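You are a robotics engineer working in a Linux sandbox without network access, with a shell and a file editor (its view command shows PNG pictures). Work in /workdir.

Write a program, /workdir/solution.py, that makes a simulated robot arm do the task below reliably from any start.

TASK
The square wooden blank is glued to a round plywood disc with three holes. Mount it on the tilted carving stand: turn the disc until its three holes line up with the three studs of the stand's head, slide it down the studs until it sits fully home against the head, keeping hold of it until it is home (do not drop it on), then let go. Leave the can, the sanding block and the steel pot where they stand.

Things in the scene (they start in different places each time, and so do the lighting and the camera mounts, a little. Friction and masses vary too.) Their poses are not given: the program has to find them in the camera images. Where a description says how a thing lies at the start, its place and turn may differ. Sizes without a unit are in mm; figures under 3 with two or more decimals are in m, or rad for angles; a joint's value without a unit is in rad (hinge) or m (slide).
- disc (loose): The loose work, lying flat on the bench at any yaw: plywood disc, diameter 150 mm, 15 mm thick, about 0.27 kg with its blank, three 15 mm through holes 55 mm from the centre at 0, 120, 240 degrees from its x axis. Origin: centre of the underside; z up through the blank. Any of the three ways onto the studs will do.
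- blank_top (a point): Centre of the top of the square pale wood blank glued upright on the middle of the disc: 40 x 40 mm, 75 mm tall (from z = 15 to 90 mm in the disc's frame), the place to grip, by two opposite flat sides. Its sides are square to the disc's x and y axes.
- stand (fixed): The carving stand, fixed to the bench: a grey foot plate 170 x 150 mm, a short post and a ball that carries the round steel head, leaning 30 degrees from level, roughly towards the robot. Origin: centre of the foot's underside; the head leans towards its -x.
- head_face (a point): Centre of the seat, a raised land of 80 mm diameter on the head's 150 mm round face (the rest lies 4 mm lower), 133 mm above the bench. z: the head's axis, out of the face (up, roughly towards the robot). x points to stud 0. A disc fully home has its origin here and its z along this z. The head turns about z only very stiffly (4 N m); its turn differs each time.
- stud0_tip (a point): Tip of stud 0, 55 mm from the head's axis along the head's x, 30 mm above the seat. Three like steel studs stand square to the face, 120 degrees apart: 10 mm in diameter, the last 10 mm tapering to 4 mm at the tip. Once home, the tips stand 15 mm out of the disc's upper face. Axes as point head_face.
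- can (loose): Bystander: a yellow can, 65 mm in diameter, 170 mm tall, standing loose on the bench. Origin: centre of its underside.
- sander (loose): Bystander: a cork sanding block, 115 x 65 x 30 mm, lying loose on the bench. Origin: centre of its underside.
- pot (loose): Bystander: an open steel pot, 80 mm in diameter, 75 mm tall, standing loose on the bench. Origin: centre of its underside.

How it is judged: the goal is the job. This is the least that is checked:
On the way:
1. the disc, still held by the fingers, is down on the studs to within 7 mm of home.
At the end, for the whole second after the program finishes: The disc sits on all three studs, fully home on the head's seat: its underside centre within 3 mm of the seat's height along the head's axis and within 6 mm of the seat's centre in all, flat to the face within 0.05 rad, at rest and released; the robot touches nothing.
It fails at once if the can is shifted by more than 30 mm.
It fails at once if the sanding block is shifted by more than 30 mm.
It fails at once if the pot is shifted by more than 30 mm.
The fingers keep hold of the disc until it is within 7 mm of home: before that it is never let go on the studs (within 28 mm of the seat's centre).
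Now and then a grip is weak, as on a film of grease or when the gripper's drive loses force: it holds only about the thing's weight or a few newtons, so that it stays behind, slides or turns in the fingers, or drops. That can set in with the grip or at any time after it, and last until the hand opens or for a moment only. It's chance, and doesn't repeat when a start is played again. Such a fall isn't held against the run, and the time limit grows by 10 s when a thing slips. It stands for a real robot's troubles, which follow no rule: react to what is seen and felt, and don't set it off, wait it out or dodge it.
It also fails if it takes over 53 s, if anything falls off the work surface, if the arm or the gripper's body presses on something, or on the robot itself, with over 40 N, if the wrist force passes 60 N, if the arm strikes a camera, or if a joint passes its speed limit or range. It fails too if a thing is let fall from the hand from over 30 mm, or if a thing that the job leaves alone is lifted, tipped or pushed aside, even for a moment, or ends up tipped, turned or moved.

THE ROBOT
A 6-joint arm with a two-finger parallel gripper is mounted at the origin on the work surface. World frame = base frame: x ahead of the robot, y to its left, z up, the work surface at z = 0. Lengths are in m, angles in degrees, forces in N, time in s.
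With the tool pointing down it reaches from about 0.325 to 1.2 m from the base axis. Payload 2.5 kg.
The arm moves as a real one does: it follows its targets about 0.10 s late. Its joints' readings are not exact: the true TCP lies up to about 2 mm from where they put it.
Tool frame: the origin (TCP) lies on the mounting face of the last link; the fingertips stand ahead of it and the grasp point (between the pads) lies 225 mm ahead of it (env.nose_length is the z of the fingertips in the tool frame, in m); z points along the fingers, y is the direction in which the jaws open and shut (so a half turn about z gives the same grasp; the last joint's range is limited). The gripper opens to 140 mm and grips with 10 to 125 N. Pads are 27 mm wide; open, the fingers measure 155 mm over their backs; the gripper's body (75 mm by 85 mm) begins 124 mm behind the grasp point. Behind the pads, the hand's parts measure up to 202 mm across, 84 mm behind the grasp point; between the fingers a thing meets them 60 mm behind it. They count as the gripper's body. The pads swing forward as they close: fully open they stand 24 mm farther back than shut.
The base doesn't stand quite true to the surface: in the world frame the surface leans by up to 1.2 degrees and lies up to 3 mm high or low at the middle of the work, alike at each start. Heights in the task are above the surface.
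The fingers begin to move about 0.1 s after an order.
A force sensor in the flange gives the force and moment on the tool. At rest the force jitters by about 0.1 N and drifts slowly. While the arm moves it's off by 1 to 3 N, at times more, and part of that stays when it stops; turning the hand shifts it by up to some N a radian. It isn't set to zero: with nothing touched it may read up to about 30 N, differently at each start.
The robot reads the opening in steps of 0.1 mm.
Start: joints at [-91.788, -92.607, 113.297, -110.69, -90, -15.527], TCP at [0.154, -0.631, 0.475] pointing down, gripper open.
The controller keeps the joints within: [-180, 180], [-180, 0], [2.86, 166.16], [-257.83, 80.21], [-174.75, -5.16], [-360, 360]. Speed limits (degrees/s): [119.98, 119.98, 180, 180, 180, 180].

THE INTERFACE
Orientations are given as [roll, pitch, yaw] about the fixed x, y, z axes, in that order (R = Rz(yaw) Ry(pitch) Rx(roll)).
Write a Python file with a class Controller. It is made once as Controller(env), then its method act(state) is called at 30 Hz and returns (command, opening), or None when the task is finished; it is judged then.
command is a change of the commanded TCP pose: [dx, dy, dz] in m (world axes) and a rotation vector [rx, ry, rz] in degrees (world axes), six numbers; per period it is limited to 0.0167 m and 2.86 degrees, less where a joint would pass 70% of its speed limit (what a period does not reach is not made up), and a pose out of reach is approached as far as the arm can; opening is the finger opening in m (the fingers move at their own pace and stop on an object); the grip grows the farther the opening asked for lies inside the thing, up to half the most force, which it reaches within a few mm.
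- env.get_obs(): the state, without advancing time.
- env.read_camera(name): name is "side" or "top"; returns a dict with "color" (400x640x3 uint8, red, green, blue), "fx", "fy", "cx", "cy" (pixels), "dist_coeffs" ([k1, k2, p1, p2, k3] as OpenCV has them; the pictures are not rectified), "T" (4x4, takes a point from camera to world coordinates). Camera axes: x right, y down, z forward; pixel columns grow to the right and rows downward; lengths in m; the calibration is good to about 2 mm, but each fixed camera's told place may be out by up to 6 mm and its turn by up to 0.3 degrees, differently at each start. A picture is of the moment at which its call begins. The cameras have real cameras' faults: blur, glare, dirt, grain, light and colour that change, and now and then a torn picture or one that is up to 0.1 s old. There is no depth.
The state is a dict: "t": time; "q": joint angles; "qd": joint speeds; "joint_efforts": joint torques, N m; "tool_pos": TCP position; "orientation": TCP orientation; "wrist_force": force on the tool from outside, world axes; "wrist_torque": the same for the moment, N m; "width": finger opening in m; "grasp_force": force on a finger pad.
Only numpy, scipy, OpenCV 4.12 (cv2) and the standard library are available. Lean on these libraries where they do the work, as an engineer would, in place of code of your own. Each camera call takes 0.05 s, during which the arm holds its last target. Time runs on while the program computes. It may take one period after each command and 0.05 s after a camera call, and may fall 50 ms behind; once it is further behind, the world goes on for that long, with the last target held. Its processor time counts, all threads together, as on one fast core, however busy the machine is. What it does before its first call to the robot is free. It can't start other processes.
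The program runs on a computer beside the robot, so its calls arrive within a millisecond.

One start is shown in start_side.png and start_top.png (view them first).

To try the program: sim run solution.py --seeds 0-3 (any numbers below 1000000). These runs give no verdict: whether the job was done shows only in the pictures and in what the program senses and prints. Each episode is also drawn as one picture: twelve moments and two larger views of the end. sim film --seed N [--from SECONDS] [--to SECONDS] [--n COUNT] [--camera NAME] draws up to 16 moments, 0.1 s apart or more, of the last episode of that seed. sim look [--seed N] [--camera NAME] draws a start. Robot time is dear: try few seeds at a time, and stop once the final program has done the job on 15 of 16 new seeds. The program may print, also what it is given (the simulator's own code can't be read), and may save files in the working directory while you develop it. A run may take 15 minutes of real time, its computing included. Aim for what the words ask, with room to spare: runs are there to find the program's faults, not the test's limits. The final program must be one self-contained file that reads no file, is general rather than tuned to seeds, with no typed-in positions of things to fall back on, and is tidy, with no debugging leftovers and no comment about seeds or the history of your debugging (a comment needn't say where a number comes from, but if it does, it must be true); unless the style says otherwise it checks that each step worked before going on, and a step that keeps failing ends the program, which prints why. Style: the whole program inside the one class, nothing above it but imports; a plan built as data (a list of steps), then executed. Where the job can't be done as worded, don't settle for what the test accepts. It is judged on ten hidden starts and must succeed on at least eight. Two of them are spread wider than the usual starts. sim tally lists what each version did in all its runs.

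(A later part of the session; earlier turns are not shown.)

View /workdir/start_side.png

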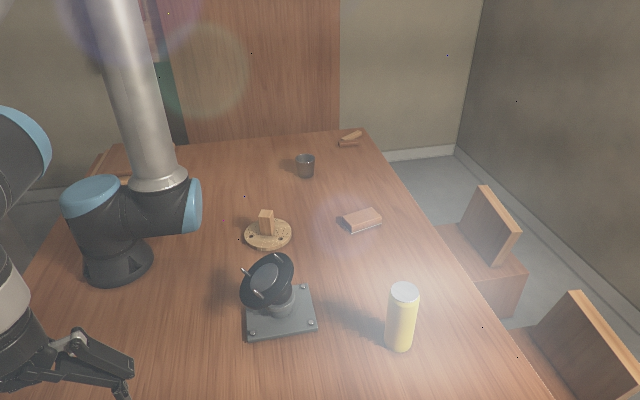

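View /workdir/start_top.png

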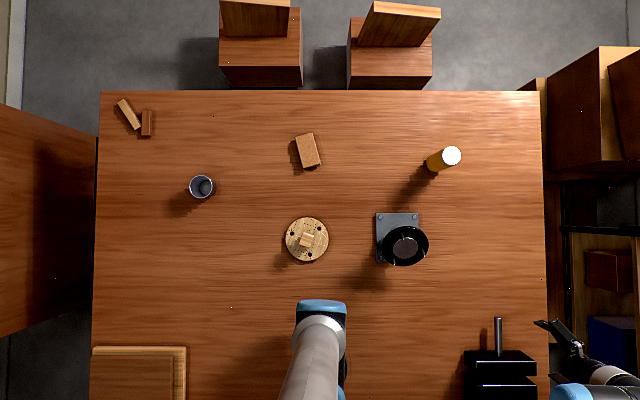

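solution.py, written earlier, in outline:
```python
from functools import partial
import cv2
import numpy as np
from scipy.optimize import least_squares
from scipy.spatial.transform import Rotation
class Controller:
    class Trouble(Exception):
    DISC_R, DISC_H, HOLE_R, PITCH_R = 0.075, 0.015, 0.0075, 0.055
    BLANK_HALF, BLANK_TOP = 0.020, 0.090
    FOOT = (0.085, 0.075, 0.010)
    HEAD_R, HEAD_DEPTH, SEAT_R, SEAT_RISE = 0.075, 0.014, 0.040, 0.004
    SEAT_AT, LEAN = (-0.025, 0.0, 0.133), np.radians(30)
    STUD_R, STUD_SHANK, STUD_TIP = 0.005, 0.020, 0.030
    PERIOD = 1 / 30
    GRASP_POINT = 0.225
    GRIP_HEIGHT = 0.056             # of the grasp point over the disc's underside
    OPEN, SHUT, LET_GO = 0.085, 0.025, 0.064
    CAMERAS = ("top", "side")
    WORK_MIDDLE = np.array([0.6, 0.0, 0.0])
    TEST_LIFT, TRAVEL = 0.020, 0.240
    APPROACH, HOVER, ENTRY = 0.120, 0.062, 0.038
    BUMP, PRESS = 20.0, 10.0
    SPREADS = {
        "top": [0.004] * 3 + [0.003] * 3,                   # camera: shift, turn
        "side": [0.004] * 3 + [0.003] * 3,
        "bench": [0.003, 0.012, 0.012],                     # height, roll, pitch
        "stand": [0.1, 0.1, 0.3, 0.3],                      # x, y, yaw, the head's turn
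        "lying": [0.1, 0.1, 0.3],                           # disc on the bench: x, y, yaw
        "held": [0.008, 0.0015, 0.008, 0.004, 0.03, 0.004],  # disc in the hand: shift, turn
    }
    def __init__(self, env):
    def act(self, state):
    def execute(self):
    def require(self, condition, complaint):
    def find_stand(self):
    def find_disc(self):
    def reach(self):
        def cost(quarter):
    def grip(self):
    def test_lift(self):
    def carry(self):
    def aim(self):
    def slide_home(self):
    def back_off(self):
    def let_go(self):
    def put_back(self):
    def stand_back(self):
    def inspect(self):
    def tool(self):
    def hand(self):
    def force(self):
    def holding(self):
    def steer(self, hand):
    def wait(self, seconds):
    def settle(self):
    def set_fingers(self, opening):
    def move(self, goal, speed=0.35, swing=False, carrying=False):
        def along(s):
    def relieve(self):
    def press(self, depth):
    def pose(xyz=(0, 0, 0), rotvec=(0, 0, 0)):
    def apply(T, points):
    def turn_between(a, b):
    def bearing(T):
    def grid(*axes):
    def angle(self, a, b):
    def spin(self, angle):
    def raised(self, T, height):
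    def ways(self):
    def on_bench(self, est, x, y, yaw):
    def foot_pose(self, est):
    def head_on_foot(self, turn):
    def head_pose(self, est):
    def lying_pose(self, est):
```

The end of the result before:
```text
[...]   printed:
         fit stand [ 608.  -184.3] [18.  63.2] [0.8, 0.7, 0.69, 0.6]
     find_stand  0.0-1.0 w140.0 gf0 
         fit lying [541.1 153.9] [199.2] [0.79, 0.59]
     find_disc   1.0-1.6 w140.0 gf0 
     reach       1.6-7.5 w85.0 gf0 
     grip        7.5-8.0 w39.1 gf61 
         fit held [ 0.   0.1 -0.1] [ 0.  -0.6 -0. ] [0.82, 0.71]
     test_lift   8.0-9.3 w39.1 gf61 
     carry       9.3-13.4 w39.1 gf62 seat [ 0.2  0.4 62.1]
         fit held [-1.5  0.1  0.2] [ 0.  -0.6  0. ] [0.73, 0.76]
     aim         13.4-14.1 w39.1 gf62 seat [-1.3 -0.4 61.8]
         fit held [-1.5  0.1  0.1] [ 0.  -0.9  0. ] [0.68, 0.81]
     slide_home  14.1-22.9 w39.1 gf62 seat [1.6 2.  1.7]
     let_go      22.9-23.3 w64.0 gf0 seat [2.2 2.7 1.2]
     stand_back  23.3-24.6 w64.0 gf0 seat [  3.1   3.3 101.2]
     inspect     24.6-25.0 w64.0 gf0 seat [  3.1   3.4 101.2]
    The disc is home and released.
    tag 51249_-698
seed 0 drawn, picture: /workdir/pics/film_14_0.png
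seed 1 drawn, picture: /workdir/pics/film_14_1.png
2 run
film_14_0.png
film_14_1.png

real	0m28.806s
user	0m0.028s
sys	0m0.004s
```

View /workdir/pics/film_14_0.png

View /workdir/tiles.png

```bash
cd /workdir; cat > fl.py <<'E'
import pickle,sys,numpy as np
from solution import Controller
np.set_printoptions(suppress=True,linewidth=200,precision=2,floatmode='fixed')
d=pickle.load(open(f'data/run_{sys.argv[1]}.pkl','rb'));C=Controller(None);H=C.head_pose(d['est']);R=H[:3,:3]
t0,t1,k=map(float,sys.argv[2:5]);z=None
for i,(cur,st,tg) in enumerate(d['log']):
    if t0<=st['t']<=t1:
        if z is None: z=st
        if i%k: continue
        C.state=st
        print(cur[:6],'%.2f'%st['t'],(np.linalg.inv(H)@C.hand())[:3,3]*1e3,(np.linalg.inv(H)@tg@C.tool_to_hand)[:3,3]*1e3,'F',(st['wrist_force']-z['wrist_force'])@R,'M',(st['wrist_torque']-z['wrist_torque'])@R,'%.1f %.0f'%(st['width']*1e3,st['grasp_force']))
E
python3 fl.py 53092_-1702 14.8 19.5 2
```

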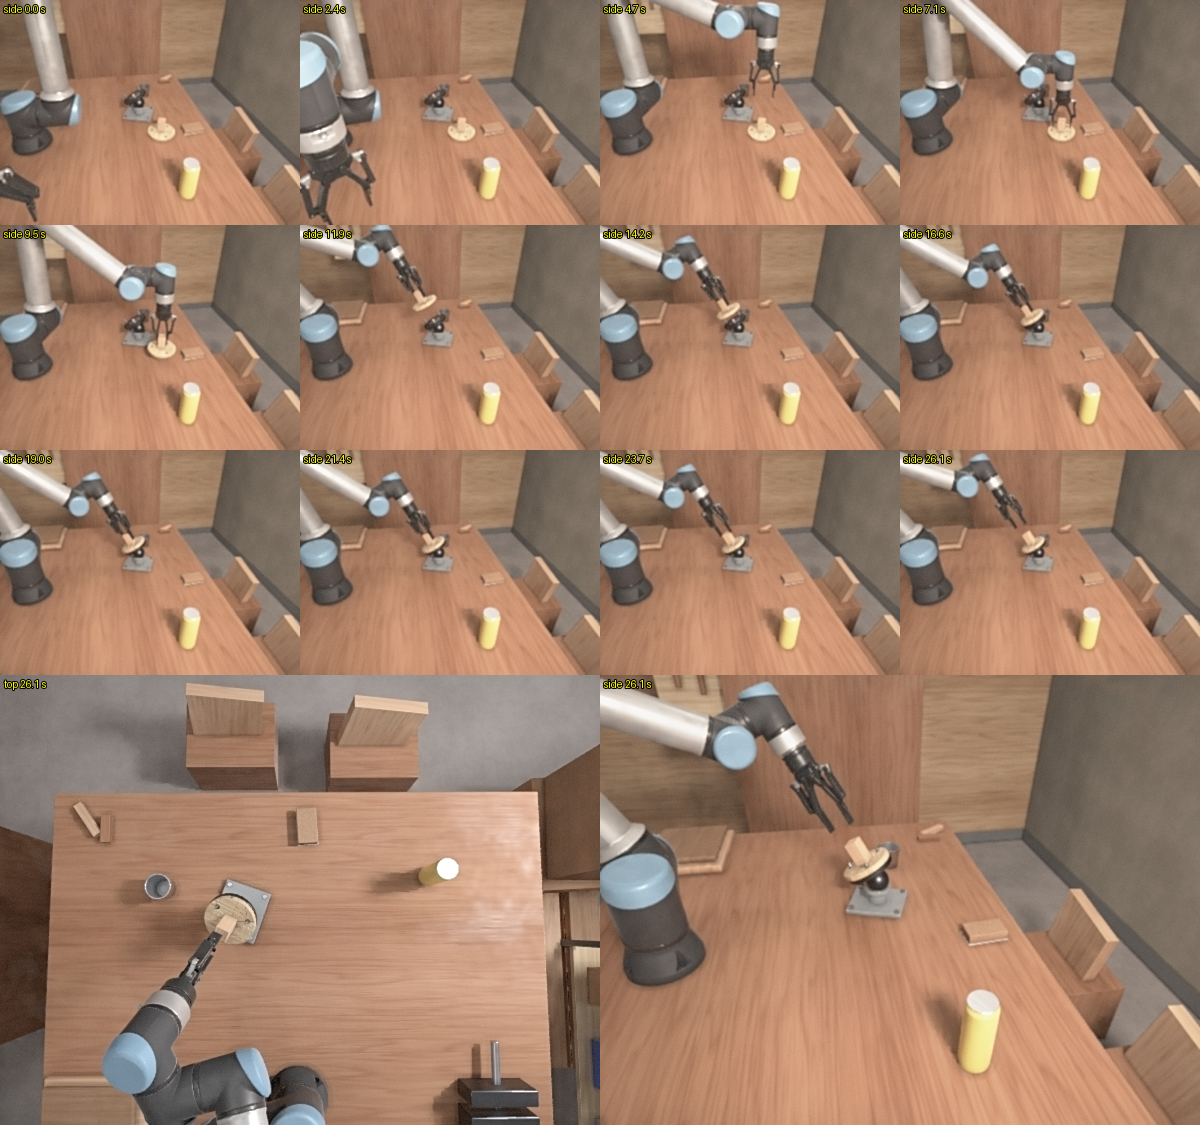

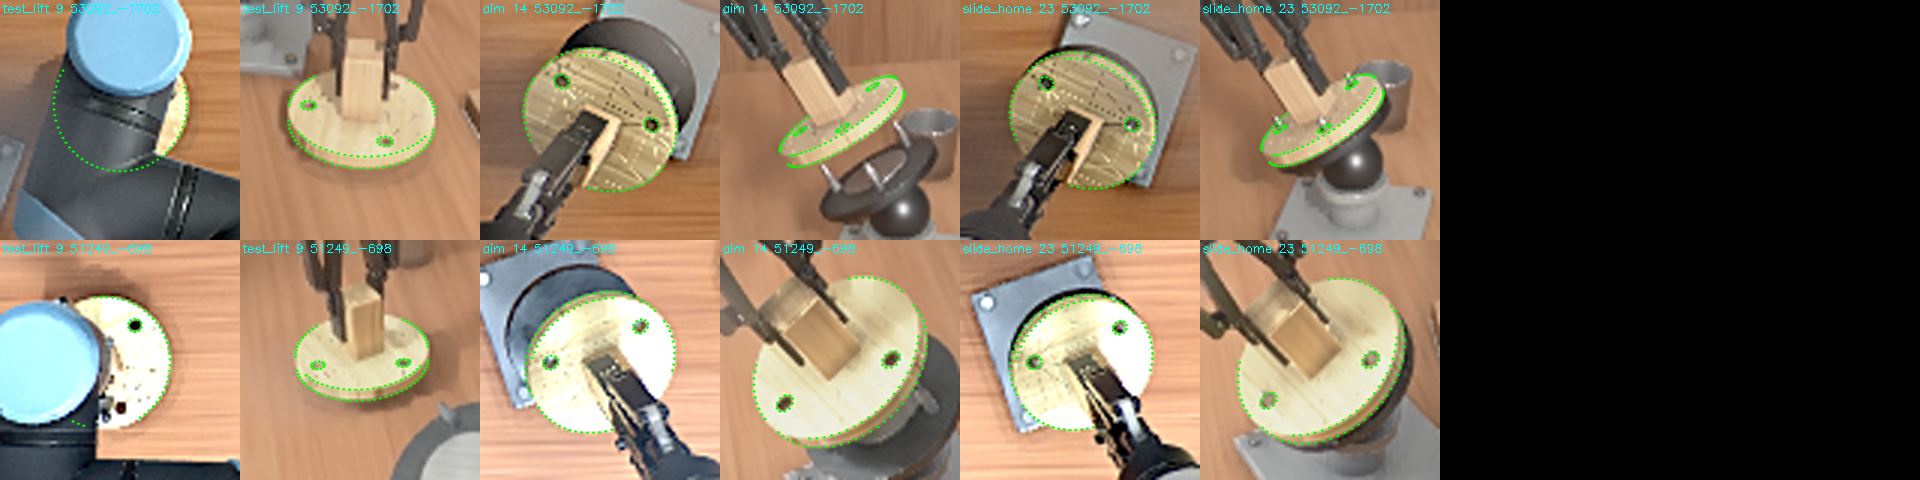

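```text
slide_ 14.82 [-1.37  0.18 38.34] [-0.90 -0.12 38.34] F [0.00 0.00 0.00] M [0.00 0.00 0.00] 39.1 62
slide_ 14.89 [-1.35  0.18 38.12] [-0.90 -0.12 38.34] F [-0.02 -0.38  0.39] M [-0.00  0.00  0.00] 39.1 62
slide_ 14.96 [-1.32  0.16 38.08] [-0.90 -0.12 38.34] F [ 0.09 -0.00  0.09] M [-0.00 -0.01  0.00] 39.1 62
slide_ 15.03 [-1.30  0.16 38.09] [-0.90 -0.12 38.34] F [-0.18 -0.28  0.14] M [0.01 0.00 0.00] 39.1 62
slide_ 15.09 [-1.29  0.17 38.09] [-0.90 -0.12 38.34] F [-0.11 -0.20  0.33] M [-0.00  0.01  0.00] 39.1 62
slide_ 15.16 [-1.28  0.16 38.10] [-0.90 -0.12 37.84] F [-0.11 -0.16 -0.05] M [0.00 0.01 0.01] 39.1 62
slide_ 15.22 [-1.26  0.16 37.99] [-0.90 -0.12 36.84] F [ 0.01 -0.28  0.85] M [-0.00  0.00  0.00] 39.1 62
slide_ 15.29 [-1.23  0.16 37.37] [-0.90 -0.12 35.84] F [ 0.06 -0.00  0.16] M [-0.01 -0.00  0.01] 39.1 62
slide_ 15.36 [-1.26  0.16 36.45] [-0.90 -0.12 34.84] F [-0.41 -0.53 -0.37] M [0.00 0.02 0.01] 39.1 62
slide_ 15.43 [-1.27  0.16 35.46] [-0.90 -0.12 33.84] F [-0.03 -0.58 -0.07] M [-0.00  0.01  0.00] 39.1 62
slide_ 15.49 [-1.28  0.17 34.45] [-0.90 -0.12 32.84] F [-0.82 -0.06  0.40] M [0.01 0.02 0.01] 39.1 62
slide_ 15.56 [-1.28  0.17 33.45] [-0.90 -0.12 31.84] F [-1.01 -0.87  0.06] M [-0.01  0.02  0.01] 39.1 62
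slide_ 15.62 [-1.28  0.17 32.45] [-0.90 -0.12 30.84] F [ 0.71 -0.48 -0.44] M [-0.01 -0.00  0.01] 39.1 62
slide_ 15.69 [-1.28  0.17 31.45] [-0.90 -0.12 29.84] F [ 0.41 -0.31 -0.61] M [-0.01 -0.03 -0.00] 39.1 62
slide_ 15.76 [-1.28  0.17 30.45] [-0.90 -0.12 28.84] F [ 1.17 -0.35 -0.45] M [ 0.01 -0.02  0.00] 39.1 62
slide_ 15.82 [-1.27  0.16 29.46] [-0.90 -0.12 27.84] F [-0.17  0.28 -0.19] M [0.01 0.01 0.01] 39.1 62
slide_ 15.89 [-1.28  0.16 28.45] [-0.90 -0.12 26.84] F [0.04 0.30 0.18] M [0.03 0.01 0.01] 39.1 62
slide_ 15.96 [-1.29  0.17 27.45] [-0.90 -0.12 25.84] F [0.23 0.61 0.26] M [ 0.03 -0.01 -0.00] 39.1 62
slide_ 16.02 [-1.29  0.17 26.45] [-0.90 -0.12 24.84] F [ 0.09 -0.32  0.32] M [ 0.01 -0.00  0.01] 39.1 62
slide_ 16.09 [-1.29  0.17 25.45] [-0.90 -0.12 23.84] F [0.37 0.39 0.53] M [ 0.03  0.00 -0.00] 39.1 62
slide_ 16.16 [-1.29  0.17 24.45] [-0.90 -0.12 22.84] F [-0.06  0.51  0.17] M [0.01 0.01 0.01] 39.1 62
slide_ 16.23 [-1.28  0.17 23.45] [-0.90 -0.12 21.84] F [ 0.14 -0.07  0.20] M [ 0.01  0.00 -0.00] 39.1 62
slide_ 16.29 [-1.29  0.17 22.45] [-0.90 -0.12 20.84] F [-0.33 -0.12  0.64] M [ 0.02  0.01 -0.00] 39.1 62
slide_ 16.36 [-1.29  0.16 21.45] [-0.90 -0.12 19.84] F [-0.44 -0.20  0.85] M [0.02 0.03 0.01] 39.1 62
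slide_ 16.43 [-1.29  0.17 20.45] [-0.90 -0.12 18.84] F [-0.66  0.18  0.54] M [0.02 0.02 0.01] 39.1 62
slide_ 16.49 [-1.29  0.16 19.46] [-0.90 -0.12 17.84] F [ 0.11 -0.07 -0.11] M [ 0.01 -0.01 -0.00] 39.1 62
slide_ 16.56 [-1.29  0.16 18.46] [-0.89 -0.12 16.84] F [-0.04 -0.09 -0.07] M [ 0.01 -0.01 -0.00] 39.1 62
slide_ 16.62 [-1.29  0.17 17.45] [-0.89 -0.12 15.84] F [-0.06  0.41  0.08] M [0.03 0.02 0.00] 39.1 62
slide_ 16.69 [-1.29  0.17 16.46] [-0.89 -0.12 14.84] F [-0.41  0.99  0.37] M [0.03 0.02 0.01] 39.1 62
slide_ 16.76 [-1.28  0.17 15.46] [-0.89 -0.12 13.84] F [-0.09  0.89  0.12] M [0.03 0.00 0.00] 39.1 62
slide_ 16.82 [-1.29  0.16 14.46] [-0.89 -0.12 12.84] F [ 0.23 -0.01 -0.11] M [0.00 0.01 0.00] 39.1 62
slide_ 16.89 [-1.29  0.16 13.46] [-0.89 -0.12 11.84] F [ 0.24 -0.91 -0.27] M [-0.01 -0.00  0.00] 39.1 62
slide_ 16.96 [-1.28  0.17 12.46] [-0.89 -0.12 10.84] F [-0.80 -0.59 -0.25] M [-0.02  0.02  0.01] 39.1 62
slide_ 17.02 [-1.29  0.17 11.46] [-0.89 -0.12  9.84] F [-0.29 -0.67  0.69] M [-0.00  0.01  0.00] 39.1 62
slide_ 17.09 [-1.29  0.17 10.46] [-0.89 -0.12  8.84] F [ 0.43 -0.69  1.10] M [-0.00 -0.02  0.01] 39.1 62
slide_ 17.16 [-1.28  0.17  9.46] [-0.89 -0.12  7.84] F [-0.09 -0.14  0.87] M [-0.00  0.01  0.00] 39.1 62
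slide_ 17.23 [-1.28  0.16  8.47] [-0.89 -0.12  6.84] F [-0.36 -0.49  0.17] M [0.00 0.01 0.01] 39.1 62
slide_ 17.29 [-1.29  0.17  7.46] [-0.89 -0.12  5.84] F [-0.53 -0.64 -0.07] M [-0.01  0.01  0.00] 39.1 62
slide_ 17.36 [-1.30  0.17  6.46] [-0.89 -0.12  4.84] F [-0.89 -0.50  0.01] M [-0.01  0.02  0.01] 39.1 62
slide_ 17.43 [-1.28  0.16  5.47] [-0.89 -0.12  3.84] F [-0.83 -0.51 -0.08] M [-0.01  0.02  0.01] 39.1 62
slide_ 17.49 [-1.28  0.17  4.47] [-0.89 -0.12  2.84] F [-1.31 -0.90 -0.48] M [-0.03  0.05  0.02] 39.1 62
slide_ 17.56 [-1.28  0.17  3.47] [-0.89 -0.12  1.84] F [-1.74  0.00 -0.74] M [-0.00  0.05  0.02] 39.1 62
slide_ 17.62 [-1.29  0.17  2.46] [-0.89 -0.12  0.84] F [-1.29  0.42 -0.78] M [0.01 0.04 0.02] 39.1 62
slide_ 17.69 [-1.29  0.16  1.46] [-0.89 -0.12 -0.16] F [-1.13  0.55 -0.17] M [0.01 0.04 0.01] 39.1 62
slide_ 17.76 [-0.62 -0.11  1.05] [-1.51  0.13  0.34] F [-15.42   6.28  57.16] M [2.44 5.30 0.02] 39.1 68
slide_ 17.82 [-0.29 -0.23  1.12] [-2.05  0.37  0.84] F [-8.71  4.02 43.89] M [1.89 3.46 0.01] 39.1 66
slide_ 17.89 [-0.51 -0.12  1.31] [-1.98  0.40  1.34] F [ 3.76  0.70 14.32] M [ 0.03 -0.99  0.01] 39.1 64
slide_ 17.96 [-1.21  0.12  1.40] [-1.97  0.40  0.99] F [ 1.32 -0.45  5.96] M [-0.17 -0.35  0.01] 39.1 63
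slide_ 18.02 [-1.62  0.31  1.35] [-1.96  0.40  0.63] F [ 2.10 -0.97  8.53] M [-0.10 -0.39  0.00] 39.1 63
slide_ 18.09 [-1.50  0.20  1.22] [-2.09  0.42  1.13] F [-5.94  0.80 28.67] M [0.76 2.37 0.02] 39.1 65
slide_ 18.16 [-1.54  0.22  1.30] [-2.17  0.43  1.56] F [ 0.17 -0.48 13.13] M [0.13 0.38 0.02] 39.1 63
slide_ 18.23 [-1.87  0.41  1.43] [-2.17  0.43  0.81] F [-0.10 -0.81  2.33] M [-0.08 -0.11  0.02] 39.1 62
slide_ 18.29 [-2.06  0.45  1.29] [-2.17  0.43  0.63] F [-0.49  0.17 12.81] M [0.37 0.47 0.02] 39.1 63
slide_ 18.36 [-1.86  0.34  1.18] [-2.72  0.54  1.13] F [-9.23  2.08 35.45] M [1.30 3.38 0.02] 39.1 66
slide_ 18.43 [-1.92  0.37  1.31] [-2.82  0.56  1.48] F [ 0.95 -0.24 11.72] M [ 0.25 -0.12  0.01] 39.1 63
slide_ 18.49 [-2.46  0.55  1.39] [-2.82  0.56  0.66] F [ 0.63 -0.90  3.13] M [-0.08 -0.15  0.01] 39.1 62
slide_ 18.56 [-2.57  0.56  1.26] [-2.83  0.56  0.70] F [-2.21  0.58 18.44] M [0.65 0.94 0.02] 39.1 64
slide_ 18.62 [-2.47  0.50  1.18] [-3.37  0.71  1.20] F [-8.80  2.85 34.52] M [1.44 3.27 0.01] 39.1 66
slide_ 18.69 [-2.58  0.58  1.32] [-3.40  0.73  1.42] F [ 1.38 -0.12  9.55] M [ 0.15 -0.35  0.00] 39.1 63
slide_ 18.76 [-3.12  0.77  1.40] [-3.40  0.73  0.62] F [ 1.09 -0.38  4.18] M [-0.19 -0.50  0.06] 39.1 63
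slide_ 18.82 [-3.07  0.68  1.24] [-3.40  0.73  0.62] F [-0.89  1.33 17.73] M [0.73 0.62 0.08] 39.1 64
slide_ 18.89 [-2.96  0.63  1.16] [-3.97  0.90  1.12] F [-9.72  2.77 38.31] M [1.57 3.71 0.05] 39.1 66
slide_ 18.96 [-3.08  0.71  1.31] [-4.02  0.92  1.41] F [ 1.45 -0.59 10.68] M [ 0.16 -0.29  0.04] 39.1 63
slide_ 19.02 [-3.40  0.78  1.49] [-3.93  0.86  0.51] F [ 3.94 -2.43  0.09] M [-0.67 -1.64  0.16] 39.1 62
slide_ 19.09 [-3.34  0.70  1.32] [-3.79  0.84  0.09] F [ 3.66  0.36 10.44] M [ 0.43 -1.29  0.11] 39.1 63
slide_ 19.16 [-3.02  0.65  1.08] [-4.15  1.00  0.59] F [-14.05   5.22  54.98] M [2.47 5.25 0.11] 39.1 67
slide_ 19.23 [-3.03  0.67  1.19] [-4.50  1.15  1.09] F [-3.00  1.61 29.99] M [1.17 1.72 0.09] 39.1 65
slide_ 19.29 [-3.28  0.81  1.39] [-4.43  1.14  1.22] F [ 3.82 -0.88  8.20] M [-0.24 -1.37  0.10] 39.1 63
slide_ 19.36 [-3.56  0.78  1.56] [-4.19  1.05  0.22] F [ 5.46 -2.18 -0.96] M [-0.93 -2.48  0.19] 39.1 62
slide_ 19.43 [-3.36  0.71  1.29] [-3.97  1.06  0.14] F [ 4.68  1.34 14.84] M [ 0.53 -1.42  0.14] 39.1 64
slide_ 19.49 [-3.02  0.65  1.08] [-4.40  1.21  0.64] F [-12.53   3.32  53.18] M [2.04 4.90 0.14] 39.1 67
```

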